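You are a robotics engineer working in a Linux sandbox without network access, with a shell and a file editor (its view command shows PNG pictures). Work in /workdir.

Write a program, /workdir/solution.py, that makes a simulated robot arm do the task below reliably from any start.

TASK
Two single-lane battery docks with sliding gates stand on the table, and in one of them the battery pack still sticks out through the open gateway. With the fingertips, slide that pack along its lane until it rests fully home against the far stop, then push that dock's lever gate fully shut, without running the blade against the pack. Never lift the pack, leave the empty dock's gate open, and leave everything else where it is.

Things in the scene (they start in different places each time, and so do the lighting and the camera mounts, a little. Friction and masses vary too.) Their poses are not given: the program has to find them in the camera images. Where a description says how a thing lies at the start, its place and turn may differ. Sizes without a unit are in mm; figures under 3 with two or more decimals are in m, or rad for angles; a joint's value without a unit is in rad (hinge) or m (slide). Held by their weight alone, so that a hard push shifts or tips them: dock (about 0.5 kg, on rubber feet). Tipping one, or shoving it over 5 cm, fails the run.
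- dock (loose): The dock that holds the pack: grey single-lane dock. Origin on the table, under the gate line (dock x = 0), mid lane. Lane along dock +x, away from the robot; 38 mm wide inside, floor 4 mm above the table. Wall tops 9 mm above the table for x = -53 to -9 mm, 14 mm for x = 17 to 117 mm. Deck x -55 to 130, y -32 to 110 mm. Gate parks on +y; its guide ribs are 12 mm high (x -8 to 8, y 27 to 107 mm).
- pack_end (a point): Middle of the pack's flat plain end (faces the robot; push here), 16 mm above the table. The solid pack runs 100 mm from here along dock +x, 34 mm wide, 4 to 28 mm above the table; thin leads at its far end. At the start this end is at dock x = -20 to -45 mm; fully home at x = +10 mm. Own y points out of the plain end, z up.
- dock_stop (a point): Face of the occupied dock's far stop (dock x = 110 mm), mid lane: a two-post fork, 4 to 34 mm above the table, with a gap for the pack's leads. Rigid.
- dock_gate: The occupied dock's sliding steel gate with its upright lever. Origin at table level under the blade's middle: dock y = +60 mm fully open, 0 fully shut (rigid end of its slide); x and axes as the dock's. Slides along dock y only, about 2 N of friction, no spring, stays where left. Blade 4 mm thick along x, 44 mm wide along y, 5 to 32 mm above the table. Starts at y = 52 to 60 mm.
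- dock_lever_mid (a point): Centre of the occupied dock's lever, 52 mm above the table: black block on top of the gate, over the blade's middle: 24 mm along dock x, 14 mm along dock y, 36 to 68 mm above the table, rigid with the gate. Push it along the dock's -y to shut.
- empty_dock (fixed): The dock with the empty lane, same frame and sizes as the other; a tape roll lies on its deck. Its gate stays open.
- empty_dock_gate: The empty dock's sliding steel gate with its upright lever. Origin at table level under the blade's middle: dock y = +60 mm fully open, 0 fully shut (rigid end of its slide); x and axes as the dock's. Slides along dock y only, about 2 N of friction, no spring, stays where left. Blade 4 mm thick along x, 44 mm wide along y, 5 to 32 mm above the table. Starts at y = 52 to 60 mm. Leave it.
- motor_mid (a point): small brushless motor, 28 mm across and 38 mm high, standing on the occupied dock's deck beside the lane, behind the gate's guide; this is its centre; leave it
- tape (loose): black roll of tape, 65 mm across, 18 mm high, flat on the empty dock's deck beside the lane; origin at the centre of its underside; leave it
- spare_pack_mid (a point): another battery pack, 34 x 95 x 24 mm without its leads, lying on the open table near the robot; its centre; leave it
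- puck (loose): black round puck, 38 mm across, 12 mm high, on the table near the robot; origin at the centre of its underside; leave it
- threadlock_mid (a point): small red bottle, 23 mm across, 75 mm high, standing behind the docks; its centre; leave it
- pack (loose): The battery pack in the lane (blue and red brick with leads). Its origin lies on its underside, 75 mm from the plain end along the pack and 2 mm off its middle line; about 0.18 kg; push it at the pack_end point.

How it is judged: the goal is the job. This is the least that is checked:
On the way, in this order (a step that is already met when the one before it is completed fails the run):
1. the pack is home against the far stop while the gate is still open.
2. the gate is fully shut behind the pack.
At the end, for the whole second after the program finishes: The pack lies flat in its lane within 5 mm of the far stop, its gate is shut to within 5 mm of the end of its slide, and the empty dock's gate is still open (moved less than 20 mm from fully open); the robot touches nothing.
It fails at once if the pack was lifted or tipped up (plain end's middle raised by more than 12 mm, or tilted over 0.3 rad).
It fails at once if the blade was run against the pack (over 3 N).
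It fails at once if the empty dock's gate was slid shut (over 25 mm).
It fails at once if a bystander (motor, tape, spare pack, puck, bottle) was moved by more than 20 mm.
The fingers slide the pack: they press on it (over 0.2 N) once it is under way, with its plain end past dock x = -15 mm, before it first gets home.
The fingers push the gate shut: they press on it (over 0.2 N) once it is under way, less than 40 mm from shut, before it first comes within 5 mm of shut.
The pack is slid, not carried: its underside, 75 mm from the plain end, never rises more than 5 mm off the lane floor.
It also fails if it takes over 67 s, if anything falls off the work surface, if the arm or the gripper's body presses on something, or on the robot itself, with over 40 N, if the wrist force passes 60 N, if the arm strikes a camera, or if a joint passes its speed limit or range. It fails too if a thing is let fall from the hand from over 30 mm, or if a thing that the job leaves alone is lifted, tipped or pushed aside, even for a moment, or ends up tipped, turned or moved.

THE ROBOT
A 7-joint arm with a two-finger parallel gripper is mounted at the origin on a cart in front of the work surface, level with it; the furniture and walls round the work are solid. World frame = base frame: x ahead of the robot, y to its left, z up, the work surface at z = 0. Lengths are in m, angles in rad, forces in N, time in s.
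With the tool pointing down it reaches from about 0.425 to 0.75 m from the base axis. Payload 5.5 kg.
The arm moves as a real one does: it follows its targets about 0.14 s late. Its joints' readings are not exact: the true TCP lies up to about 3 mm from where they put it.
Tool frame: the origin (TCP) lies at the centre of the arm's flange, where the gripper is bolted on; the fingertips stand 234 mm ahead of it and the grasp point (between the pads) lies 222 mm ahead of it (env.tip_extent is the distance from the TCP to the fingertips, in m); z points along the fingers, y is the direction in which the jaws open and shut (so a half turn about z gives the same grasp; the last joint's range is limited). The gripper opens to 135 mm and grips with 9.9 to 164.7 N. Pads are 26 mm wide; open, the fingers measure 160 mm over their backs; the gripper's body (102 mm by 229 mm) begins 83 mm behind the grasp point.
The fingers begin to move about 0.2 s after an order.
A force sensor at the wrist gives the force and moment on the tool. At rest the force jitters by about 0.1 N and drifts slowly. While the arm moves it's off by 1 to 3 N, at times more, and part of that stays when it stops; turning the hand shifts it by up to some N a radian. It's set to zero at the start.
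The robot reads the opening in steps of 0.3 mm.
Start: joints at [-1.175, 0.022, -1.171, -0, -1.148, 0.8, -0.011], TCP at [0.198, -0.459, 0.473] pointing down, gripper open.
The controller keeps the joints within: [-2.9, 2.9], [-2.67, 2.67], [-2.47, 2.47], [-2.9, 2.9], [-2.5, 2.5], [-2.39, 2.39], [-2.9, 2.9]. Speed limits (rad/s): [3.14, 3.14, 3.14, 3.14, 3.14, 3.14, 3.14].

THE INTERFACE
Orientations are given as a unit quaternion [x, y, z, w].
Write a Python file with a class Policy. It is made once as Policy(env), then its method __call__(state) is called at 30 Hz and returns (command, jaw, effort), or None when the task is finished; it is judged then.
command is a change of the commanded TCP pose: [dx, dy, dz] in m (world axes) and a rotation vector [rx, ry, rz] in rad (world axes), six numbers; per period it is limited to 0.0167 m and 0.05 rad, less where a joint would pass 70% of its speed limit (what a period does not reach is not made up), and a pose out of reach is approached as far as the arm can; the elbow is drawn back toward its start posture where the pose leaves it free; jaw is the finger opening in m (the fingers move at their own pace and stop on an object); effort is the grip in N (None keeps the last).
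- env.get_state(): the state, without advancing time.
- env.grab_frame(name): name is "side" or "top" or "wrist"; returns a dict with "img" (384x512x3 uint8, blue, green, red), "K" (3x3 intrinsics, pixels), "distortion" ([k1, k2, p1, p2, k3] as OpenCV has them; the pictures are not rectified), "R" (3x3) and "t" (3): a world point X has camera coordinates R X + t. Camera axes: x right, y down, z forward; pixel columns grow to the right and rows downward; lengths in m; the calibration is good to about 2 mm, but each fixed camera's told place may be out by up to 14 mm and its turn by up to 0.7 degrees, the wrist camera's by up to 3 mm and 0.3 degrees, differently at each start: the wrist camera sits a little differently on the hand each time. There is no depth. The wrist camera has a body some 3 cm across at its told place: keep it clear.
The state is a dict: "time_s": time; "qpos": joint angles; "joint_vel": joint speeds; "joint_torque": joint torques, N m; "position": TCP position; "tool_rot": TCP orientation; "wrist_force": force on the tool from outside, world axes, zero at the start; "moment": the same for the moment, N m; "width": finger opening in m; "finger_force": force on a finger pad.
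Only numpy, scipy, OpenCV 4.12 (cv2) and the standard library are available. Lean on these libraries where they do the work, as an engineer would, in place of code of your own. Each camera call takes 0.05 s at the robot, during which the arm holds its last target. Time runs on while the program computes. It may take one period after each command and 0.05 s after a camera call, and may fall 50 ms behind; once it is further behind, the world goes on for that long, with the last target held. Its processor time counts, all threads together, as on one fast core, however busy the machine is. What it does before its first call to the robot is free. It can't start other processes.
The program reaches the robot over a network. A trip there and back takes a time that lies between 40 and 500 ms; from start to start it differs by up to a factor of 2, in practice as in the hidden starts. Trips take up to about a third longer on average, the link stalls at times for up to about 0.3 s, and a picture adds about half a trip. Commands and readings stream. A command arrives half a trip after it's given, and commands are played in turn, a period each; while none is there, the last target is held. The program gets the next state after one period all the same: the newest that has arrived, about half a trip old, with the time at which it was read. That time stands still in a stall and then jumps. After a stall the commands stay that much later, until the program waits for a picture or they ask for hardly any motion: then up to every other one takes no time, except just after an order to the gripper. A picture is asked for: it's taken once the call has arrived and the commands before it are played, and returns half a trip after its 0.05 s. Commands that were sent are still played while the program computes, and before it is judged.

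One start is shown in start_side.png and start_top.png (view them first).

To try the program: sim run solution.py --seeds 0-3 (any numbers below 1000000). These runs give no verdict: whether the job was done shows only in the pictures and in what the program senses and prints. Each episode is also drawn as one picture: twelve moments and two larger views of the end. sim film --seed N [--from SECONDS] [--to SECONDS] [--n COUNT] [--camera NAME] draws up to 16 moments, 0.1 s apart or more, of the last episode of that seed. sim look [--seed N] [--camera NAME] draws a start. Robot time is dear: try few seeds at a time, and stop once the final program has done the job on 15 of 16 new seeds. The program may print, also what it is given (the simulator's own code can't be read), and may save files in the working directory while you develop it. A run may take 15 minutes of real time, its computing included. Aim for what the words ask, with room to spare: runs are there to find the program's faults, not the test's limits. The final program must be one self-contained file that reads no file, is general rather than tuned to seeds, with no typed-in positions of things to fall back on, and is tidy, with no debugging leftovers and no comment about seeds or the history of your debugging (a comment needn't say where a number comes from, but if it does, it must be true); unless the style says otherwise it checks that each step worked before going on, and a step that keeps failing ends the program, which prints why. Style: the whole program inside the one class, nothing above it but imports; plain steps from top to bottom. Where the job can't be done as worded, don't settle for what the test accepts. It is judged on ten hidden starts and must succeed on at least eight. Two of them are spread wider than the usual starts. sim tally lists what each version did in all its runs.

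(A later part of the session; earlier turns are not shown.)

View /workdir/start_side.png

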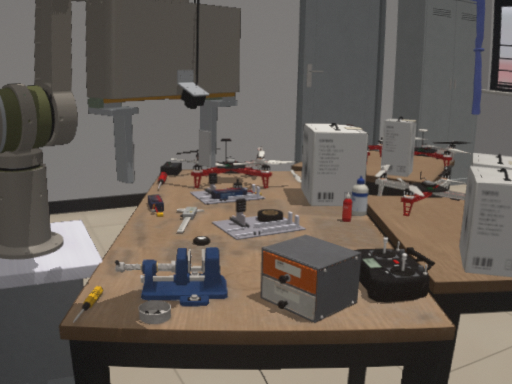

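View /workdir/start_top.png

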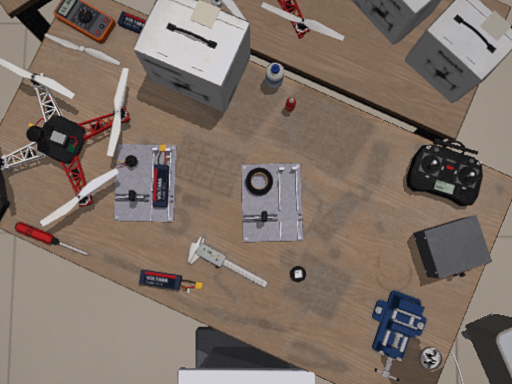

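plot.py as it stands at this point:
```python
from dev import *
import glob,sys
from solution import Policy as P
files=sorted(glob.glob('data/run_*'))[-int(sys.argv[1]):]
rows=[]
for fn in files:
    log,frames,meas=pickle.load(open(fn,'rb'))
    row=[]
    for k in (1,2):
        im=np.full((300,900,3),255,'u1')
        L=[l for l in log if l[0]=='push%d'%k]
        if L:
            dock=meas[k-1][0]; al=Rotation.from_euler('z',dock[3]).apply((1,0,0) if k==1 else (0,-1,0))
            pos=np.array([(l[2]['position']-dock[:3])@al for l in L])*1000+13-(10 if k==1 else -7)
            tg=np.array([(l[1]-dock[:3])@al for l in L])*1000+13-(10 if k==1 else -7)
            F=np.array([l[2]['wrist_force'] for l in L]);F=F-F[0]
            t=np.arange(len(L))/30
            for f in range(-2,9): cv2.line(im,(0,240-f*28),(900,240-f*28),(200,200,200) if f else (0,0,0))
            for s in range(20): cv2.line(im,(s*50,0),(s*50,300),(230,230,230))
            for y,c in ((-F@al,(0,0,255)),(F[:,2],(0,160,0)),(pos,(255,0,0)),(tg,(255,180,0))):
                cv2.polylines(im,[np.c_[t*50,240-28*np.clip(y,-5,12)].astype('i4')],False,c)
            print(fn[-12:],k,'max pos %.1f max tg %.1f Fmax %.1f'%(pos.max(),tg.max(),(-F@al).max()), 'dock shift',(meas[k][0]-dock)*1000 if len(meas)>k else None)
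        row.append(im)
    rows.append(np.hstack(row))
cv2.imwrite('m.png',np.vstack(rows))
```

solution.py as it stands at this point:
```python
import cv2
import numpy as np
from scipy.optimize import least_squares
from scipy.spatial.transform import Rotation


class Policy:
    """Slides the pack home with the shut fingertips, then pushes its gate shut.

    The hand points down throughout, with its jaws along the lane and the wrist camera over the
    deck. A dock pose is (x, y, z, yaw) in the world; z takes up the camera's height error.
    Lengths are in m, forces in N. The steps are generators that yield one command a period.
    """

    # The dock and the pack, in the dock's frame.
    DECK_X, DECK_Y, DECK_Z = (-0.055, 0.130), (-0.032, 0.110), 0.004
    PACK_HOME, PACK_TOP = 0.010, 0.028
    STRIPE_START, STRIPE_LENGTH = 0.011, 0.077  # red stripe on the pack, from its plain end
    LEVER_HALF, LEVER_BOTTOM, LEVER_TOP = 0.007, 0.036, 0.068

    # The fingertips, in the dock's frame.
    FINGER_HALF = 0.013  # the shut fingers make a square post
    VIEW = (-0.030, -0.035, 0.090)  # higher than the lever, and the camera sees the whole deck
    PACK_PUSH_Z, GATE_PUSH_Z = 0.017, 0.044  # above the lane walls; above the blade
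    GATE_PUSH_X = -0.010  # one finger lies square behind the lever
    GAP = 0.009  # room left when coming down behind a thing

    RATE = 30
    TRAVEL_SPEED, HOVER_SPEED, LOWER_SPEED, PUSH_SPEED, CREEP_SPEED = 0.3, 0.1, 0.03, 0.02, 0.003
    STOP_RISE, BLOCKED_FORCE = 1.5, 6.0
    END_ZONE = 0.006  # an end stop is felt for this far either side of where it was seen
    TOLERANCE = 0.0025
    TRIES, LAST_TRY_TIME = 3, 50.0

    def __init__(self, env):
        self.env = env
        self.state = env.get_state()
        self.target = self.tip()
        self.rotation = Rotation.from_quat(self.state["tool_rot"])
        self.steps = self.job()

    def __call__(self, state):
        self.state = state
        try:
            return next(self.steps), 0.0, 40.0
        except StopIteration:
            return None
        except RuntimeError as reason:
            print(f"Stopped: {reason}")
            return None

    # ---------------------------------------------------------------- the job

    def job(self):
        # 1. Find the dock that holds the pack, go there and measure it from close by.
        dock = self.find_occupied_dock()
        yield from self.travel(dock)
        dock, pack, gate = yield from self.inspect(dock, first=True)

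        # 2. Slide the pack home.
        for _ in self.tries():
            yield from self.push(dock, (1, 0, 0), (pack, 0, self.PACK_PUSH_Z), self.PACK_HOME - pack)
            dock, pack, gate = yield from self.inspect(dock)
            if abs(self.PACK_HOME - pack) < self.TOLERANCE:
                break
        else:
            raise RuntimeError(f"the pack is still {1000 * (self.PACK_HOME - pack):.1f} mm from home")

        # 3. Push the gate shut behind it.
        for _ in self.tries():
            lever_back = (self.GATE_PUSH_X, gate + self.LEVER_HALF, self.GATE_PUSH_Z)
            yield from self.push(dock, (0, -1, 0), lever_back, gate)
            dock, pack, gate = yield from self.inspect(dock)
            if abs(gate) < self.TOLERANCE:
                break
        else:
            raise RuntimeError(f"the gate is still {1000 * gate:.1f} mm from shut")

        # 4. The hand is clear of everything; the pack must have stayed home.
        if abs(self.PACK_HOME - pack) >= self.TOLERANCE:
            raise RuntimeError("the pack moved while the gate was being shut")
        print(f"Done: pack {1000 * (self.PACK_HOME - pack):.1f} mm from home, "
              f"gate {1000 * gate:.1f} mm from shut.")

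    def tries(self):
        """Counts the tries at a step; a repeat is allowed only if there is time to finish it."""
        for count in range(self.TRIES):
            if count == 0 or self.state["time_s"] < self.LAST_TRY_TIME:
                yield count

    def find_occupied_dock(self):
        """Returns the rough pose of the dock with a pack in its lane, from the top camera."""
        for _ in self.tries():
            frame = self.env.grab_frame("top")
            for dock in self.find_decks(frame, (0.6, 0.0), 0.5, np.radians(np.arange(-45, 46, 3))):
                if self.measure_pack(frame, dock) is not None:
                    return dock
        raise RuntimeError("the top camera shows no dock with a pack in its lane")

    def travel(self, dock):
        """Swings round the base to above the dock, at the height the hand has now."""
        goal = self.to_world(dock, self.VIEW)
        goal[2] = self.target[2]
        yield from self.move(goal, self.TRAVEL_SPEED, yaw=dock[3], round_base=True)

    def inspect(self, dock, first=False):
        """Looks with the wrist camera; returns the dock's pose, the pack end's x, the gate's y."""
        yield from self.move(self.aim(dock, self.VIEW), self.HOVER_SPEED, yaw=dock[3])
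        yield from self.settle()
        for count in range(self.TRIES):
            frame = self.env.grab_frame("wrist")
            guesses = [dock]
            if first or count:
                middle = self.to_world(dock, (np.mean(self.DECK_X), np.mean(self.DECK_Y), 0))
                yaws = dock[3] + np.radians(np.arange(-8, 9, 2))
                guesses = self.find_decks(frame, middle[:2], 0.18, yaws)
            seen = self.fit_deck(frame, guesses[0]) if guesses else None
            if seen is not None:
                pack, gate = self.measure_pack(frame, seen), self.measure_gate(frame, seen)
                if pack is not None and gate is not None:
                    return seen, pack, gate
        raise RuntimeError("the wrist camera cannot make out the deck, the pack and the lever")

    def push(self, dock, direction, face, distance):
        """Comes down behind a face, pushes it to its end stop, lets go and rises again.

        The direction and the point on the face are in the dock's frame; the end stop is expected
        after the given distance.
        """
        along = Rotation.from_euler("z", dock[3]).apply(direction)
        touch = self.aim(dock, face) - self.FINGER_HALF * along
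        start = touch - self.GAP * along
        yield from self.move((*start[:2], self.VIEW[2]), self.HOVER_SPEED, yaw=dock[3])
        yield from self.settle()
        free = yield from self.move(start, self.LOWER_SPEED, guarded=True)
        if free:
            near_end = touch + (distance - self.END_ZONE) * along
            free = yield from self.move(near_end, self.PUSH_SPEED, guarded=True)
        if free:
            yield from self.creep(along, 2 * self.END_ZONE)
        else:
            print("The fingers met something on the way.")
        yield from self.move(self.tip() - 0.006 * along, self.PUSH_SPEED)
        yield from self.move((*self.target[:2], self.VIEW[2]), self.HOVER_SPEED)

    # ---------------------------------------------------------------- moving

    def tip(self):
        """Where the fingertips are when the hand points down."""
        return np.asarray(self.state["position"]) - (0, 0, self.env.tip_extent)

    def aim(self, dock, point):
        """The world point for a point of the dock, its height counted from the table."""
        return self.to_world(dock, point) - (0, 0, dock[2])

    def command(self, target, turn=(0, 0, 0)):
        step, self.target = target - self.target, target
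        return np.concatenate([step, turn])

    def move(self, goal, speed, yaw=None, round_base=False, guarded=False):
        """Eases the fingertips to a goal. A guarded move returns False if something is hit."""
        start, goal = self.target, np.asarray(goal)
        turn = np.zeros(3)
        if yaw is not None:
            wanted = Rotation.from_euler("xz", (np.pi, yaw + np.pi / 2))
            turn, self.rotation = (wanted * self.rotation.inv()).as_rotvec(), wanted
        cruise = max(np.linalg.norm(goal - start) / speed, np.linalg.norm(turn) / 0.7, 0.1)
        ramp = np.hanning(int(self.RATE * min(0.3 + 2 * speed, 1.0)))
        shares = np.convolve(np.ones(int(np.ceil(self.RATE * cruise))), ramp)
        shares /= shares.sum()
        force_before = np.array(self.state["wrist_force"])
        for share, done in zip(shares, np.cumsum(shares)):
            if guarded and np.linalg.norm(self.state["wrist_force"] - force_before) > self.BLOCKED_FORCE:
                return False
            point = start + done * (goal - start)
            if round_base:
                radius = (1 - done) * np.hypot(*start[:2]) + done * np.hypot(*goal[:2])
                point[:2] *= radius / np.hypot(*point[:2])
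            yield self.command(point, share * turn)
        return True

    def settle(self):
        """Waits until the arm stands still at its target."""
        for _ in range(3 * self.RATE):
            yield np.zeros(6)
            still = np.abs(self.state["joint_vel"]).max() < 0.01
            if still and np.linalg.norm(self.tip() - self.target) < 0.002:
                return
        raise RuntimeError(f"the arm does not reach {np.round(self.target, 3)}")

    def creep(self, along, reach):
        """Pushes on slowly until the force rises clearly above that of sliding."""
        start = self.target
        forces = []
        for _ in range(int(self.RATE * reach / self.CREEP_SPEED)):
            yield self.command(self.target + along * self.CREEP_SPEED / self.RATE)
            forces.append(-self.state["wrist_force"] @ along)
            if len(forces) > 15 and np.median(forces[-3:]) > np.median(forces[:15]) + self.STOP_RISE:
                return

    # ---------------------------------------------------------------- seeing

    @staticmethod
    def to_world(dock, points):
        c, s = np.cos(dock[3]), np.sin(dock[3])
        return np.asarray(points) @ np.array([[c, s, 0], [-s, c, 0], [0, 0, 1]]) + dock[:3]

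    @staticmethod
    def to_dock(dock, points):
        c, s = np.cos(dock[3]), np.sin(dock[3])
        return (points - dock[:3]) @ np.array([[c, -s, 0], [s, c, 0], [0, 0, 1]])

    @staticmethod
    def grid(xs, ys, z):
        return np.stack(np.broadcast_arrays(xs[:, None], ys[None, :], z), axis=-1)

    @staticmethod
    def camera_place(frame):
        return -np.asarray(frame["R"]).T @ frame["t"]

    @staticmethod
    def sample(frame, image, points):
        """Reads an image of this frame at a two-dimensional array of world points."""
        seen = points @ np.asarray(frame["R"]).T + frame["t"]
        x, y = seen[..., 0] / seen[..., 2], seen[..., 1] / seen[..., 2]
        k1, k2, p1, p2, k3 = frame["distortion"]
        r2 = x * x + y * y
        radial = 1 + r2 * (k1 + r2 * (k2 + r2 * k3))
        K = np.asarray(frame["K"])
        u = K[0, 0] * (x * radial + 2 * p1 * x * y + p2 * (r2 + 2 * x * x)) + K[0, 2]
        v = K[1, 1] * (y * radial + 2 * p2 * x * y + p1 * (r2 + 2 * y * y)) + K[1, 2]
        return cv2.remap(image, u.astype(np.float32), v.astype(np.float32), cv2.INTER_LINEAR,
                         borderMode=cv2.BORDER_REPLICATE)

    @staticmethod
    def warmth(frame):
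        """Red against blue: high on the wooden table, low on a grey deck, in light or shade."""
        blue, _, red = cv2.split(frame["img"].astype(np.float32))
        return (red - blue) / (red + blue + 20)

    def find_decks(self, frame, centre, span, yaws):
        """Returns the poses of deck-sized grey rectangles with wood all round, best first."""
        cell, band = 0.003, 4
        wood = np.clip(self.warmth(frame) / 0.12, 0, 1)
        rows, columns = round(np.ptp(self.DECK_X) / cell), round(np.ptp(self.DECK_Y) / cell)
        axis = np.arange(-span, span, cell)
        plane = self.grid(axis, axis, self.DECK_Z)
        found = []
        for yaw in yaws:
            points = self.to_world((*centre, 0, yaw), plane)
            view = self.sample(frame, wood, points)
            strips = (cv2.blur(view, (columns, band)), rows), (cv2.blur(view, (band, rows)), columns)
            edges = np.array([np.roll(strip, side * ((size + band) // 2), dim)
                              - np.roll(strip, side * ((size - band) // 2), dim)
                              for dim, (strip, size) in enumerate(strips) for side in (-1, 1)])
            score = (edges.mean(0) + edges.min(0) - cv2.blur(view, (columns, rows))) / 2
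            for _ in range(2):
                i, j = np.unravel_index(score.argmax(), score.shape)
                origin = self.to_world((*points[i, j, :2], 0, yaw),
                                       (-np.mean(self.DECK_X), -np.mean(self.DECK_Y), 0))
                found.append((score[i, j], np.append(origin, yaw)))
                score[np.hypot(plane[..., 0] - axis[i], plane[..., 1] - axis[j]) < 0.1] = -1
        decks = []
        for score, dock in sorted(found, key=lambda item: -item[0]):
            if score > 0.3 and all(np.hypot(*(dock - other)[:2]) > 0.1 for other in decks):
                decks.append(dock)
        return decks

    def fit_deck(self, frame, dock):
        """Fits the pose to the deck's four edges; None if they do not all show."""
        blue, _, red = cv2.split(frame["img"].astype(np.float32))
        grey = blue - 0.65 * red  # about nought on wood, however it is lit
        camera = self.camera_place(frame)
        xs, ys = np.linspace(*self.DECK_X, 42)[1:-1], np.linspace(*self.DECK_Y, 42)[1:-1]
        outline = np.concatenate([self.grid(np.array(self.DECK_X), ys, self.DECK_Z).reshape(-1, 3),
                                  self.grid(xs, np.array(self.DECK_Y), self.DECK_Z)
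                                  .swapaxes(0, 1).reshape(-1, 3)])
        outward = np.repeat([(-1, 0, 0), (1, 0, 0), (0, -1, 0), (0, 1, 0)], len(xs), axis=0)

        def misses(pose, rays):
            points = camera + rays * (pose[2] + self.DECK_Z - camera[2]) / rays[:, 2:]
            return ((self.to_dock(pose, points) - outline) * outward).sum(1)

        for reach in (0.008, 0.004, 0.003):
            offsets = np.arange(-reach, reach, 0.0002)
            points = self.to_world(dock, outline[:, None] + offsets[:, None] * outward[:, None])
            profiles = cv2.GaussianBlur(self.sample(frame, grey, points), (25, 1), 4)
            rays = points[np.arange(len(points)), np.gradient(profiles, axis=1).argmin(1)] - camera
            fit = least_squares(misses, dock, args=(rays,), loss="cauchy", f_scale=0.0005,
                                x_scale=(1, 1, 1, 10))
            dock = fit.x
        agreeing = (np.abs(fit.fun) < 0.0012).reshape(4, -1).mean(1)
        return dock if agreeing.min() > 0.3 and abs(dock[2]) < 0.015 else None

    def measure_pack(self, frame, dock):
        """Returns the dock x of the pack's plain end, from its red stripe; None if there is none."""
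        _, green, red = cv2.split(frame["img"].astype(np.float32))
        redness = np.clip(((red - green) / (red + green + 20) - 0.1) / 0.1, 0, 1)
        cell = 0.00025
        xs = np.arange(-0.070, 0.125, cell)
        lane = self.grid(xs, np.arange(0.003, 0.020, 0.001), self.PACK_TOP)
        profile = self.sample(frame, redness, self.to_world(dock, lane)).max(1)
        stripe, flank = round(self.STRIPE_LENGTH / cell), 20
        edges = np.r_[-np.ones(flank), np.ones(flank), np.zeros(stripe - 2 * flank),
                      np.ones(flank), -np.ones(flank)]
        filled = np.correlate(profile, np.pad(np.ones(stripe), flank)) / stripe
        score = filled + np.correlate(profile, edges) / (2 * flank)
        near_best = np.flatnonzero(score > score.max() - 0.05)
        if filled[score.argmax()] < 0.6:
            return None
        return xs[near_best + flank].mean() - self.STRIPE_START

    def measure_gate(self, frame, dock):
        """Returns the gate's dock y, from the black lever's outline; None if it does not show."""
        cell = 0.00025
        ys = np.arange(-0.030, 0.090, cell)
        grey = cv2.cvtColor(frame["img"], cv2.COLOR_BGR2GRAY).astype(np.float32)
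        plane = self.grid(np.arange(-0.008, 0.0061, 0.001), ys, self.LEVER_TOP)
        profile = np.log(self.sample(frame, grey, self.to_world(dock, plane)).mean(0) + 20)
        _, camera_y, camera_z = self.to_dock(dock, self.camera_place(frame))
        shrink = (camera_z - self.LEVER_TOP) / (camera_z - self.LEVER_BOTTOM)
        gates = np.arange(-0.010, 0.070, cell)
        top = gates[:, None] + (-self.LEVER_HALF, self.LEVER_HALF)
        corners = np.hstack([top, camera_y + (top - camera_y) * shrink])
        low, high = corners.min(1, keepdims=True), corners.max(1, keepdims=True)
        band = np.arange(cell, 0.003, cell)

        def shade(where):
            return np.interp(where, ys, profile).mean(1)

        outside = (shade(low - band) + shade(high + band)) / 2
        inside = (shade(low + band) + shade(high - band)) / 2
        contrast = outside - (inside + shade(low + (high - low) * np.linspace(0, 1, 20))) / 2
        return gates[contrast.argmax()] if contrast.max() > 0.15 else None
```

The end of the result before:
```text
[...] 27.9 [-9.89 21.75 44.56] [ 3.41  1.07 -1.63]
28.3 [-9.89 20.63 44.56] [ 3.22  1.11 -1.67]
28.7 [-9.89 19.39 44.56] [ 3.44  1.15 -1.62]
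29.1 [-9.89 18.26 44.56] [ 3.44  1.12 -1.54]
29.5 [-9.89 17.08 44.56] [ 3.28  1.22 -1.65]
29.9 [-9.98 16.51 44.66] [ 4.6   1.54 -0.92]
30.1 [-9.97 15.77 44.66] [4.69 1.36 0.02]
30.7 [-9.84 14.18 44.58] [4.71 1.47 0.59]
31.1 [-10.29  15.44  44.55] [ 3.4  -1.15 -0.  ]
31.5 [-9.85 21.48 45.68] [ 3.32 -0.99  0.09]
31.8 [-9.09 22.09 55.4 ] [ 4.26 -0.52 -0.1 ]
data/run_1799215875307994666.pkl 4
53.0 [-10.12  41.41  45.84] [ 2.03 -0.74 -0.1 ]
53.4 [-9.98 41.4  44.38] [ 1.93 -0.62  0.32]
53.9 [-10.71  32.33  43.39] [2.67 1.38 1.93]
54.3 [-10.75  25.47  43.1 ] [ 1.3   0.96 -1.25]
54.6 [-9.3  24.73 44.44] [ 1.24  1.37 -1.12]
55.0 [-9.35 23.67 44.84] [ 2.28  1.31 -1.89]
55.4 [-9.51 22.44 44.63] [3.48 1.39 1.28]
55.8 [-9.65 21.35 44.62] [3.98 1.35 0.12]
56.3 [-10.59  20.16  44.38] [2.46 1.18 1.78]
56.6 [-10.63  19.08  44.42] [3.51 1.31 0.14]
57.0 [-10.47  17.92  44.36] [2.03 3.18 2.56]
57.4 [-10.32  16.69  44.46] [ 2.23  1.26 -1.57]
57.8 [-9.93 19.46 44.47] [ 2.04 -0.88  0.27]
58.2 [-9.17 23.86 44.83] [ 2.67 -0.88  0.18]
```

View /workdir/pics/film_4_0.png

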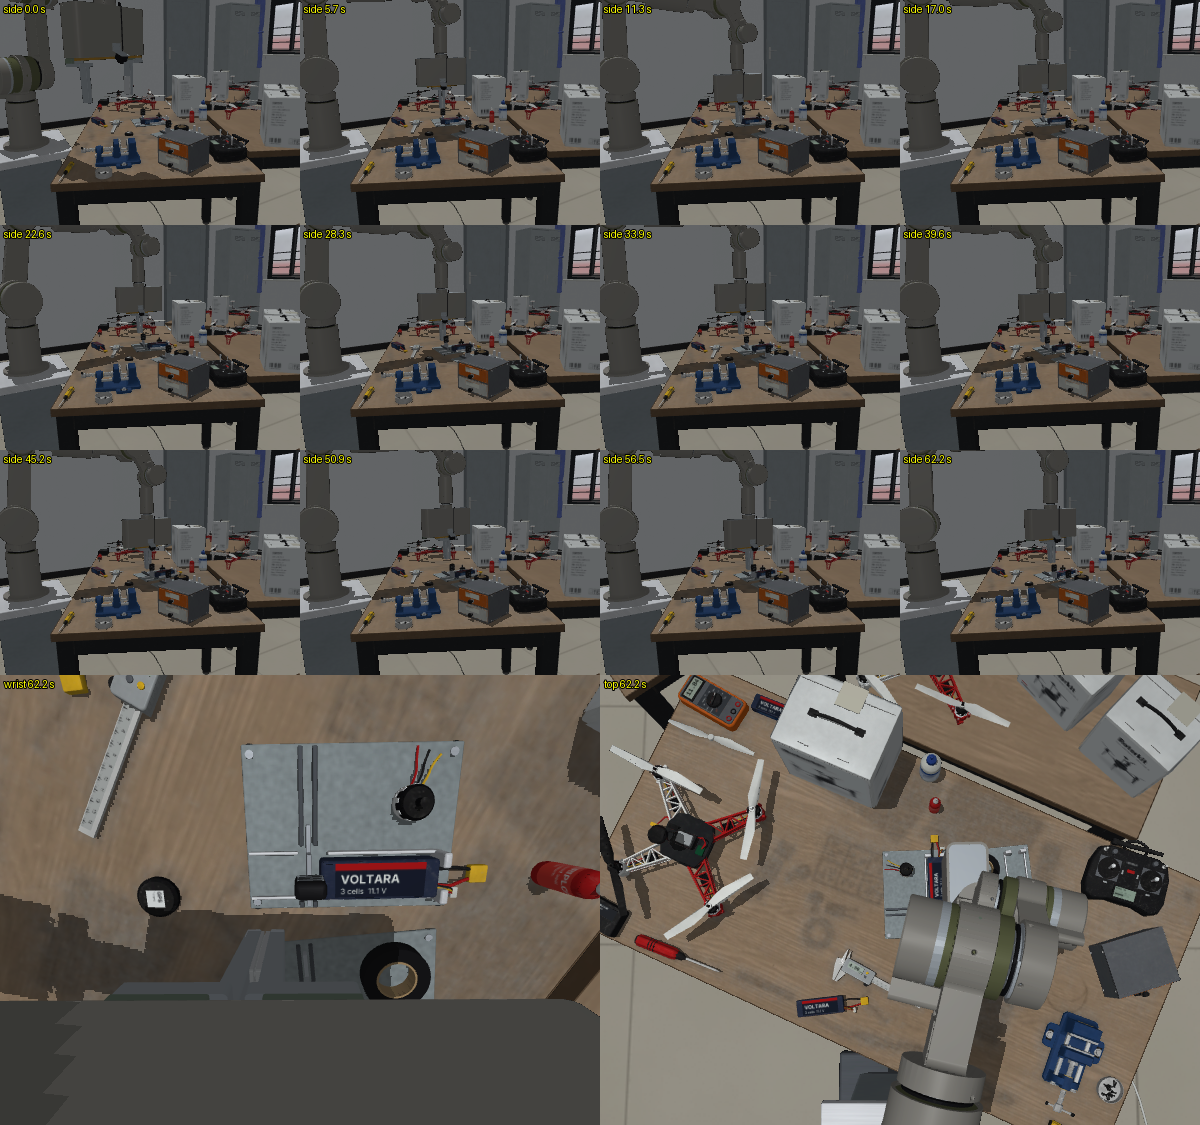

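```bash
cd /workdir; python3 - <<'E'
s=open('solution.py').read()
a=s.index('    """Slides the pack home with'); b=s.index('    # ---------------------------------------------------------------- seeing')
s=s[:a]+'''    """Slides the pack home with the shut fingertips, then pushes its gate shut.

    The hand keeps its jaws along the lane and the wrist camera over the deck. A dock pose is
    (x, y, z, yaw) in the world; z takes up the camera's height error. Lengths are in m, forces
    in N. The steps are generators that yield one command a period.
    """

    # The dock and the pack, in the dock's frame.
    DECK_X, DECK_Y, DECK_Z = (-0.055, 0.130), (-0.032, 0.110), 0.004
    PACK_HOME, PACK_TOP = 0.010, 0.028
    STRIPE_START, STRIPE_LENGTH = 0.012, 0.077  # red stripe on the pack, from its plain end
    LEVER_HALF, LEVER_BOTTOM, LEVER_TOP = 0.007, 0.036, 0.068

    # The fingertips, in the dock's frame.
    FINGER_HALF = 0.013  # the shut fingers make a square post
    VIEW = (-0.030, -0.035, 0.090)  # higher than the lever, and the camera sees the whole deck
    GAP = 0.009  # room left when coming down behind a thing
    PACK_PUSH_Z = 0.017  # above the lane walls

    # A level push on the lever drags the whole dock. So the fingers lean over the lever's top edge
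    # and slip down along it as they push, which presses the dock onto its feet.
    LEAN = np.radians(20)
    SLIP = 0.3  # slip per length of push
    SLIP_END = 0.028  # how far the tips reach past the edge when the gate is shut

    RATE = 30
    TRAVEL_SPEED, HOVER_SPEED, LOWER_SPEED, PUSH_SPEED, CREEP_SPEED = 0.3, 0.1, 0.03, 0.016, 0.0022
    STOP_RISE, BLOCKED_FORCE = 1.2, 12.0
    END_ZONE = 0.006  # an end stop is felt for this far either side of where it was seen
    TOLERANCE = 0.0025
    TRIES, LAST_TRY_TIME = 3, 50.0

    def __init__(self, env):
        self.env = env
        self.state = env.get_state()
        self.target = self.tip()
        self.rotation = Rotation.from_quat(self.state["tool_rot"])
        self.steps = self.job()

    def __call__(self, state):
        self.state = state
        try:
            return next(self.steps), 0.0, 40.0
        except StopIteration:
            return None
        except RuntimeError as reason:
            print(f"Stopped: {reason}")
            return None

    # ---------------------------------------------------------------- the job

    def job(self):
        # 1. Find the dock that holds the pack, go there and measure it from close by.
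        dock = self.find_occupied_dock()
        yield from self.travel(dock)
        dock, pack, gate = yield from self.inspect(dock, first=True)

        # 2. Slide the pack home.
        for _ in self.tries():
            yield from self.slide_pack(dock, pack)
            dock, pack, gate = yield from self.inspect(dock)
            if abs(self.PACK_HOME - pack) < self.TOLERANCE:
                break
        else:
            raise RuntimeError(f"the pack is still {1000 * (self.PACK_HOME - pack):.1f} mm from home")

        # 3. Push the gate shut behind it.
        for _ in self.tries():
            yield from self.shut_gate(dock, gate)
            dock, pack, gate = yield from self.inspect(dock)
            if abs(gate) < self.TOLERANCE:
                break
        else:
            raise RuntimeError(f"the gate is still {1000 * gate:.1f} mm from shut")

        # 4. The hand is clear of everything; the pack must have stayed home.
        if abs(self.PACK_HOME - pack) >= self.TOLERANCE:
            raise RuntimeError("the pack moved while the gate was being shut")
        print(f"Done: pack {1000 * (self.PACK_HOME - pack):.1f} mm from home, "
              f"gate {1000 * gate:.1f} mm from shut.")

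    def tries(self):
        """Counts the tries at a step; a repeat is allowed only if there is time to finish it."""
        for count in range(self.TRIES):
            if count == 0 or self.state["time_s"] < self.LAST_TRY_TIME:
                yield count

    def find_occupied_dock(self):
        """Returns the rough pose of the dock with a pack in its lane, from the top camera."""
        for _ in range(self.TRIES):
            frame = self.env.grab_frame("top")
            for dock in self.find_decks(frame, (0.6, 0.0), 0.5, np.radians(np.arange(-45, 46, 3))):
                if self.measure_pack(frame, dock) is not None:
                    return dock
        raise RuntimeError("the top camera shows no dock with a pack in its lane")

    def travel(self, dock):
        """Swings round the base to above the dock, at the height the hand has now."""
        goal = (*self.aim(dock, self.VIEW)[:2], self.target[2])
        yield from self.move(goal, self.TRAVEL_SPEED, self.hand_rotation(dock), round_base=True)

    def inspect(self, dock, first=False):
        """Looks with the wrist camera; returns the dock's pose, the pack end's x, the gate's y."""
        yield from self.move(self.aim(dock, self.VIEW), self.HOVER_SPEED, self.hand_rotation(dock))
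        yield from self.settle()
        for count in range(self.TRIES):
            frame = self.env.grab_frame("wrist")
            guesses = [dock]
            if first or count:
                middle = self.to_world(dock, (np.mean(self.DECK_X), np.mean(self.DECK_Y), 0))
                yaws = dock[3] + np.radians(np.arange(-8, 9, 2))
                guesses = self.find_decks(frame, middle[:2], 0.18, yaws)
            seen = self.fit_deck(frame, guesses[0]) if guesses else None
            if seen is not None:
                pack, gate = self.measure_pack(frame, seen), self.measure_gate(frame, seen)
                if pack is not None and gate is not None:
                    return seen, pack, gate
        raise RuntimeError("the wrist camera cannot make out the deck, the pack and the lever")

    def slide_pack(self, dock, pack):
        """Pushes the pack's plain end along the lane with the back of a finger."""
        end = self.aim(dock, (self.PACK_HOME - self.FINGER_HALF, 0, self.PACK_PUSH_Z))
        along = Rotation.from_euler("z", dock[3]).apply((1, 0, 0))
        yield from self.push(self.hand_rotation(dock), end, along, self.PACK_HOME - pack)

    def shut_gate(self, dock, gate):
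        """Pushes the lever's top edge toward the lane with the sides of the leaning fingers."""
        rotation = self.hand_rotation(dock, self.LEAN)
        edge = self.aim(dock, (0, self.LEVER_HALF, self.LEVER_TOP))
        end = edge + rotation.apply((self.FINGER_HALF, 0, self.SLIP_END))
        along = Rotation.from_euler("z", dock[3]).apply((0, -1, 0))
        yield from self.push(rotation, end, along, gate, slip=rotation.apply((0, 0, self.SLIP)))

    def push(self, rotation, end, along, distance, slip=0.0):
        """Comes down behind a thing, pushes it to its end stop, lets go and rises again.

        The thing has the given distance to go; at its stop the fingertips are expected at end.
        """
        heading = along + slip
        start = end - (max(distance, 0) + self.GAP) * heading
        yield from self.move((*start[:2], self.VIEW[2]), self.HOVER_SPEED, rotation)
        yield from self.settle()
        free = yield from self.move(start, self.LOWER_SPEED, guarded=True)
        if free:
            free = yield from self.move(end - self.END_ZONE * heading, self.PUSH_SPEED, guarded=True)
        if free:
            yield from self.creep(along, heading)
        else:
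            print("The fingers met something on the way.")
        yield from self.let_go(heading)
        yield from self.move((*self.target[:2], self.VIEW[2]), self.HOVER_SPEED)

    # ---------------------------------------------------------------- moving

    def tip(self):
        """Where the fingertips are."""
        reach = Rotation.from_quat(self.state["tool_rot"]).apply((0, 0, self.env.tip_extent))
        return self.state["position"] + reach

    def aim(self, dock, point):
        """The world point for a point of the dock, its height counted from the table."""
        return self.to_world(dock, point) - (0, 0, dock[2])

    @staticmethod
    def hand_rotation(dock, lean=0.0):
        """Fingers down, jaws along the dock's x, the hand leaning toward the dock's -y."""
        return Rotation.from_euler("xzxz", (np.pi, np.pi / 2, lean, dock[3])) 

    def command(self, target, turn=(0, 0, 0)):
        """The command that takes the fingertips to a new target and turns the hand about them."""
        rotation = Rotation.from_rotvec(turn) * self.rotation
        reach = (0, 0, self.env.tip_extent)
        step = (target - rotation.apply(reach)) - (self.target - self.rotation.apply(reach))
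        self.target, self.rotation = target, rotation
        return np.concatenate([step, turn])

    def move(self, goal, speed, rotation=None, round_base=False, guarded=False):
        """Eases the fingertips to a goal. A guarded move returns False if something is hit."""
        start, goal = self.target, np.asarray(goal)
        turn = np.zeros(3) if rotation is None else (rotation * self.rotation.inv()).as_rotvec()
        cruise = max(np.linalg.norm(goal - start) / speed, np.linalg.norm(turn) / 0.7, 0.1)
        ramp = np.hanning(int(self.RATE * (0.3 + 2 * speed)))
        shares = np.convolve(np.ones(int(np.ceil(self.RATE * cruise))), ramp)
        shares /= shares.sum()
        force_before = np.array(self.state["wrist_force"])
        for share, done in zip(shares, np.cumsum(shares)):
            if guarded and np.linalg.norm(self.state["wrist_force"] - force_before) > self.BLOCKED_FORCE:
                return False
            point = start + done * (goal - start)
            if round_base:
                radius = (1 - done) * np.hypot(*start[:2]) + done * np.hypot(*goal[:2])
                point[:2] *= radius / np.hypot(*point[:2])
            yield self.command(point, share * turn)
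        return True

    def settle(self):
        """Waits until the arm stands still at its target."""
        for _ in range(3 * self.RATE):
            yield np.zeros(6)
            still = np.abs(self.state["joint_vel"]).max() < 0.01
            if still and np.linalg.norm(self.tip() - self.target) < 0.002:
                return
        raise RuntimeError(f"the arm does not reach {np.round(self.target, 3)}")

    def creep(self, along, heading):
        """Pushes on slowly until the force rises clearly above that of sliding."""
        forces = []
        for _ in range(int(self.RATE * 2 * self.END_ZONE / self.CREEP_SPEED)):
            yield self.command(self.target + heading * self.CREEP_SPEED / self.RATE)
            forces.append(-self.state["wrist_force"] @ along)
            if len(forces) > 15 and np.median(forces[-3:]) > np.median(forces[:15]) + self.STOP_RISE:
                return

    def let_go(self, heading):
        """Takes the push off at once, then backs away from where the fingertips are."""
        yield self.command(self.target - 0.001 * heading)
        yield from self.move(self.tip() - 0.006 * heading, self.PUSH_SPEED)

'''+s[b:]
s=s.replace('''        return Rotation.from_euler("xzxz", (np.pi, np.pi / 2, lean, dock[3])) 
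''','''        down = Rotation.from_euler("xz", (np.pi, np.pi / 2))
        return Rotation.from_euler("xz", (lean, dock[3])) * down
''')
open('solution.py','w').write(s)
s=open('plot.py').read()
a=s.index('            pos=');b=s.index('            F=')
s=s[:a]+'''            n=P.hand_rotation(dock,P.LEAN).apply((-1,0,0))
            f_=(lambda p:((p-dock[:3])@al+.003)*1000) if k==1 else (lambda p:((p-[*dock[:2],.068]+.007*al)@n+.013)/np.cos(P.LEAN)*1000)
            pos=np.array([f_(l[2]['position']+Rotation.from_quat(l[2]['tool_rot']).apply([0,0,.234])) for l in L])
            tg=np.array([f_(l[1]) for l in L]);pos[:90]=tg[:90]=-9
'''+s[b:]
s=s.replace('F=F-F[0]','F=F-F[90:100].mean(0)').replace('240-f*28','250-f*20').replace('240-28*np.clip(y,-5,12)','250-20*np.clip(y,-5,13)').replace('range(-2,9)','range(-2,13)')
open('plot.py','w').write(s)
E
python3 -c "
from solution import *
print(Policy.hand_rotation([0,0,0,0],Policy.LEAN).as_matrix().round(2))"
cat solution.py wrap.txt > dbg.py; sim run dbg.py --seeds 0-1; python3 plot.py 2
```

View /workdir/m.png

```text
[[ 0.    1.    0.  ]
 [ 0.94 -0.    0.34]
 [ 0.34  0.   -0.94]]
seed 0: ran (34.77 s, 0.29 s of it while the program computed)
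  peaks (forces smoothed over 0.04 s; joint_speed as a share of its limit): {'wrist_N': 8.71, 'joint_speed': 0.34}
  printed:
    t=5.7 dock [538.8   7.2   1.5] yaw -13.34 pack -21.62 gate 55.00
    t=19.6 dock [539.6   7.1   1.1] yaw -13.21 pack 10.00 gate 55.00
    t=32.8 dock [539.5   6.6   1.2] yaw -13.12 pack 9.88 gate 0.50
    Done: pack 0.1 mm from home, gate 0.5 mm from shut.
seed 1: ran (36.68 s, 0.17 s of it while the program computed)
  peaks (forces smoothed over 0.04 s; joint_speed as a share of its limit): {'wrist_N': 9.78, 'joint_speed': 0.24}
  printed:
    t=5.2 dock [ 535.  -137.5    0.9] yaw 13.35 pack -44.62 gate 52.00
    t=21.5 dock [ 534.8 -137.4    1. ] yaw 13.35 pack 10.50 gate 52.50
    t=34.8 dock [ 534.9 -137.8    0.9] yaw 13.44 pack 10.13 gate 0.00
    Done: pack -0.1 mm from home, gate 0.0 mm from shut.
seed 0 drawn, picture: /workdir/pics/film_6_0.png
seed 1 drawn, picture: /workdir/pics/film_6_1.png
2 run
39523159.pkl 1 max pos 1.4 max tg 1.9 Fmax 4.5 dock shift [ 0.7611 -0.1452 -0.3323  2.2858]
39523159.pkl 2 max pos -1.4 max tg -1.3 Fmax 5.7 dock shift [-0.0953 -0.4576  0.101   1.5788]
07832958.pkl 1 max pos 2.9 max tg 4.2 Fmax 5.7 dock shift [-0.2309  0.0632  0.0222 -0.0982]
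07832958.pkl 2 max pos -1.1 max tg -0.2 Fmax 6.2 dock shift [ 0.1129 -0.3419 -0.0364  1.6319]
```

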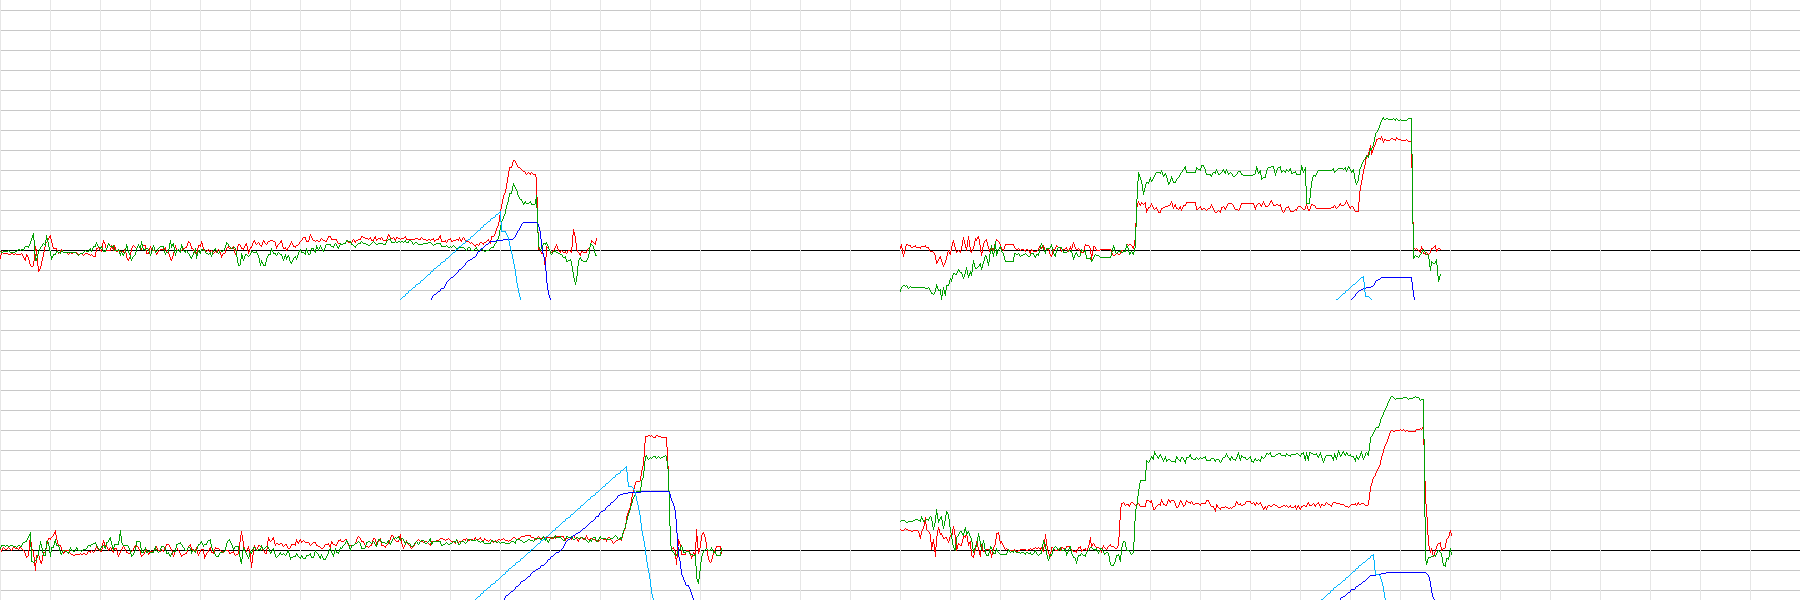

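```bash
cd /workdir; python3 - <<'E'
s=open('solution.py').read()
def rep(a,b):
    global s
    assert s.count(a)==1,a
    s=s.replace(a,b)
rep('''    STOP_RISE, BLOCKED_FORCE = 1.2, 12.0
    END_ZONE = 0.006  # an end stop is felt for this far either side of where it was seen
    TOLERANCE = 0.0025
''','''    PACK_FRICTION, GATE_FRICTION = 0.5, 2.0
    STOP_RISE, BLOCKED_FORCE = 1.2, 12.0
    END_ZONE = 0.007  # an end stop is felt for this far either side of where it was seen
    TOLERANCE, DOCK_SHIFT_LIMIT = 0.0025, 0.020
    SEARCH_MIDDLE, SEARCH_SPAN = (0.6, 0.0), 0.5  # takes in all of the arm's reach over the table
''')
rep('''        dock, pack, gate = yield from self.inspect(dock, first=True)
''','''        dock, pack, gate = yield from self.inspect(dock, first=True)
        dock_at_start = dock
''')
rep('''self.inspect(dock)
            if abs(self.PACK''','''self.inspect(dock)
            self.check_dock_stayed(dock_at_start, dock)
            if abs(self.PACK''')
rep('''self.inspect(dock)
            if abs(gate''','''self.inspect(dock)
            self.check_dock_stayed(dock_at_start, dock)
            if abs(gate''')
rep('''    def find_occupied_dock(self):''','''    def check_dock_stayed(self, before, after):
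        shift = np.hypot(*(after - before)[:2])
        if shift > self.DOCK_SHIFT_LIMIT:
            raise RuntimeError(f"the dock has been shoved by {1000 * shift:.0f} mm")

    def find_occupied_dock(self):''')
rep('''        for _ in range(self.TRIES):
            frame = self.env.grab_frame("top")
            for dock in self.find_decks(frame, (0.6, 0.0), 0.5, np.radians(np.arange(-45, 46, 3))):
''','''        yaws = np.radians(np.arange(-45, 46, 3))
        for _ in range(self.TRIES):
            frame = self.env.grab_frame("top")
            for dock in self.find_decks(frame, self.SEARCH_MIDDLE, self.SEARCH_SPAN, yaws):
''')
rep('''        yield from self.push(self.hand_rotation(dock), end, along, self.PACK_HOME - pack)
''','''        distance = self.PACK_HOME - pack
        yield from self.push(self.hand_rotation(dock), end, along, distance, self.PACK_FRICTION)
''')
rep('''        yield from self.push(rotation, end, along, gate, slip=rotation.apply((0, 0, self.SLIP)))

    def push(self, rotation, end, along, distance, slip=0.0):''','''        slip = rotation.apply((0, 0, self.SLIP))
        yield from self.push(rotation, end, along, gate, self.GATE_FRICTION, slip)

    def push(self, rotation, end, along, distance, friction, slip=0.0):''')
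rep('''        yield from self.settle()
        free = yield''','''        yield from self.settle()
        sliding_force = friction - self.state["wrist_force"] @ along
        free = yield''')
rep("self.creep(along, heading)","self.creep(along, heading, sliding_force)")
rep('''    def creep(self, along, heading):
        """Pushes on slowly until the force rises clearly above that of sliding."""''','''    def creep(self, along, heading, sliding_force):
        """Pushes on slowly until the force is clearly above that of sliding, expected or felt."""''')
rep('''            if len(forces) > 15 and np.median(forces[-3:]) > np.median(forces[:15]) + self.STOP_RISE:
                return
''','''            level = max(sliding_force, np.median(forces[:self.RATE // 2]))
            if np.median(forces[-3:]) > level + self.STOP_RISE:
                return
''')
open('solution.py','w').write(s)
E
cat solution.py wrap.txt > dbg.py; for s in 76 114 58 20 11; do sim run dbg.py --seeds $s; done; python3 plot.py 5
```

View /workdir/m.png

```text
seed 76: ran (37.26 s, 0.38 s of it while the program computed)
  peaks (forces smoothed over 0.04 s; joint_speed as a share of its limit): {'wrist_N': 7.53, 'joint_speed': 0.29}
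  printed:
    t=6.1 dock [513.6 208.5   1.8] yaw 6.72 pack -37.00 gate 56.00
    t=21.7 dock [513.6 208.6   1.5] yaw 6.78 pack 9.75 gate 56.00
    t=35.5 dock [513.5 208.4   1.7] yaw 6.73 pack 10.00 gate 1.00
    Done: pack -0.0 mm from home, gate 1.0 mm from shut.
seed 76 drawn, picture: /workdir/pics/film_7_76.png
1 run
seed 114: ran (36.64 s, 0.33 s of it while the program computed)
  peaks (forces smoothed over 0.04 s; joint_speed as a share of its limit): {'wrist_N': 10.0, 'joint_speed': 0.27}
  printed:
    t=4.9 dock [ 506.4 -316.    -0.9] yaw 6.31 pack -42.62 gate 53.75
    t=20.5 dock [ 506.8 -316.2   -0.8] yaw 6.42 pack 10.00 gate 53.50
    t=34.8 dock [ 506.8 -316.3   -0.8] yaw 6.45 pack 10.13 gate 0.50
    Done: pack -0.1 mm from home, gate 0.5 mm from shut.
seed 114 drawn, picture: /workdir/pics/film_8_114.png
1 run
seed 58: ran (36.92 s, 0.36 s of it while the program computed)
  peaks (forces smoothed over 0.04 s; joint_speed as a share of its limit): {'wrist_N': 10.39, 'joint_speed': 0.35}
  printed:
    t=5.1 dock [ 478.5 -140.     0.8] yaw -7.82 pack -22.25 gate 57.00
    t=20.2 dock [ 479.1 -140.2    0.7] yaw -7.68 pack 9.88 gate 57.00
    t=35.1 dock [ 479.1 -140.1    0.6] yaw -7.71 pack 10.13 gate -0.25
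    Done: pack -0.1 mm from home, gate -0.2 mm from shut.
seed 58 drawn, picture: /workdir/pics/film_9_58.png
1 run
seed 20: ran (37.27 s, 0.32 s of it while the program computed)
  peaks (forces smoothed over 0.04 s; joint_speed as a share of its limit): {'wrist_N': 9.64, 'joint_speed': 0.3}
  printed:
    t=5.0 dock [ 515.8 -256.8    1.9] yaw 1.13 pack -33.87 gate 59.75
    t=20.7 dock [ 516.8 -257.1    2. ] yaw 1.34 pack 10.13 gate 59.75
    t=35.3 dock [ 516.7 -257.3    1.8] yaw 1.34 pack 10.13 gate 0.25
    Done: pack -0.1 mm from home, gate 0.3 mm from shut.
seed 20 drawn, picture: /workdir/pics/film_10_20.png
1 run
seed 11: ran (34.36 s, 0.36 s of it while the program computed)
  peaks (forces smoothed over 0.04 s; joint_speed as a share of its limit): {'wrist_N': 7.55, 'joint_speed': 0.37}
  printed:
    t=6.0 dock [4.916e+02 1.630e+02 2.000e-01] yaw -13.14 pack -30.12 gate 59.00
    t=19.6 dock [4.918e+02 1.627e+02 2.000e-01] yaw -13.09 pack 9.50 gate 59.00
    t=32.7 dock [4.918e+02 1.624e+02 1.000e-01] yaw -12.99 pack 9.88 gate 0.50
    Done: pack 0.1 mm from home, gate 0.5 mm from shut.
seed 11 drawn, picture: /workdir/pics/film_11_11.png
1 run
80566421.pkl 1 max pos 2.2 max tg 3.3 Fmax 5.5 dock shift [-0.01    0.0268 -0.2585  1.0549]
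80566421.pkl 2 max pos -1.5 max tg -0.9 Fmax 5.9 dock shift [-0.0343 -0.1582  0.117  -0.9237]
27146850.pkl 1 max pos 1.2 max tg 1.9 Fmax 5.7 dock shift [ 0.412  -0.2558  0.1107  2.0008]
27146850.pkl 2 max pos -0.4 max tg 0.7 Fmax 5.8 dock shift [-0.002  -0.0082  0.0125  0.4307]
97754675.pkl 1 max pos 2.5 max tg 3.6 Fmax 5.7 dock shift [ 0.639  -0.1583 -0.1237  2.4411]
97754675.pkl 2 max pos 1.6 max tg 2.2 Fmax 6.4 dock shift [-0.0269  0.027  -0.0552 -0.4663]
08575000.pkl 1 max pos 2.1 max tg 2.8 Fmax 5.4 dock shift [ 0.9935 -0.2339  0.085   3.6014]
08575000.pkl 2 max pos -0.3 max tg 0.6 Fmax 6.3 dock shift [-0.0829 -0.2235 -0.1985 -0.0249]
68366927.pkl 1 max pos -0.5 max tg 0.1 Fmax 3.8 dock shift [ 0.2495 -0.2734 -0.0542  0.9283]
68366927.pkl 2 max pos -2.3 max tg -1.8 Fmax 5.2 dock shift [-0.0003 -0.2463 -0.0802  1.72  ]
```

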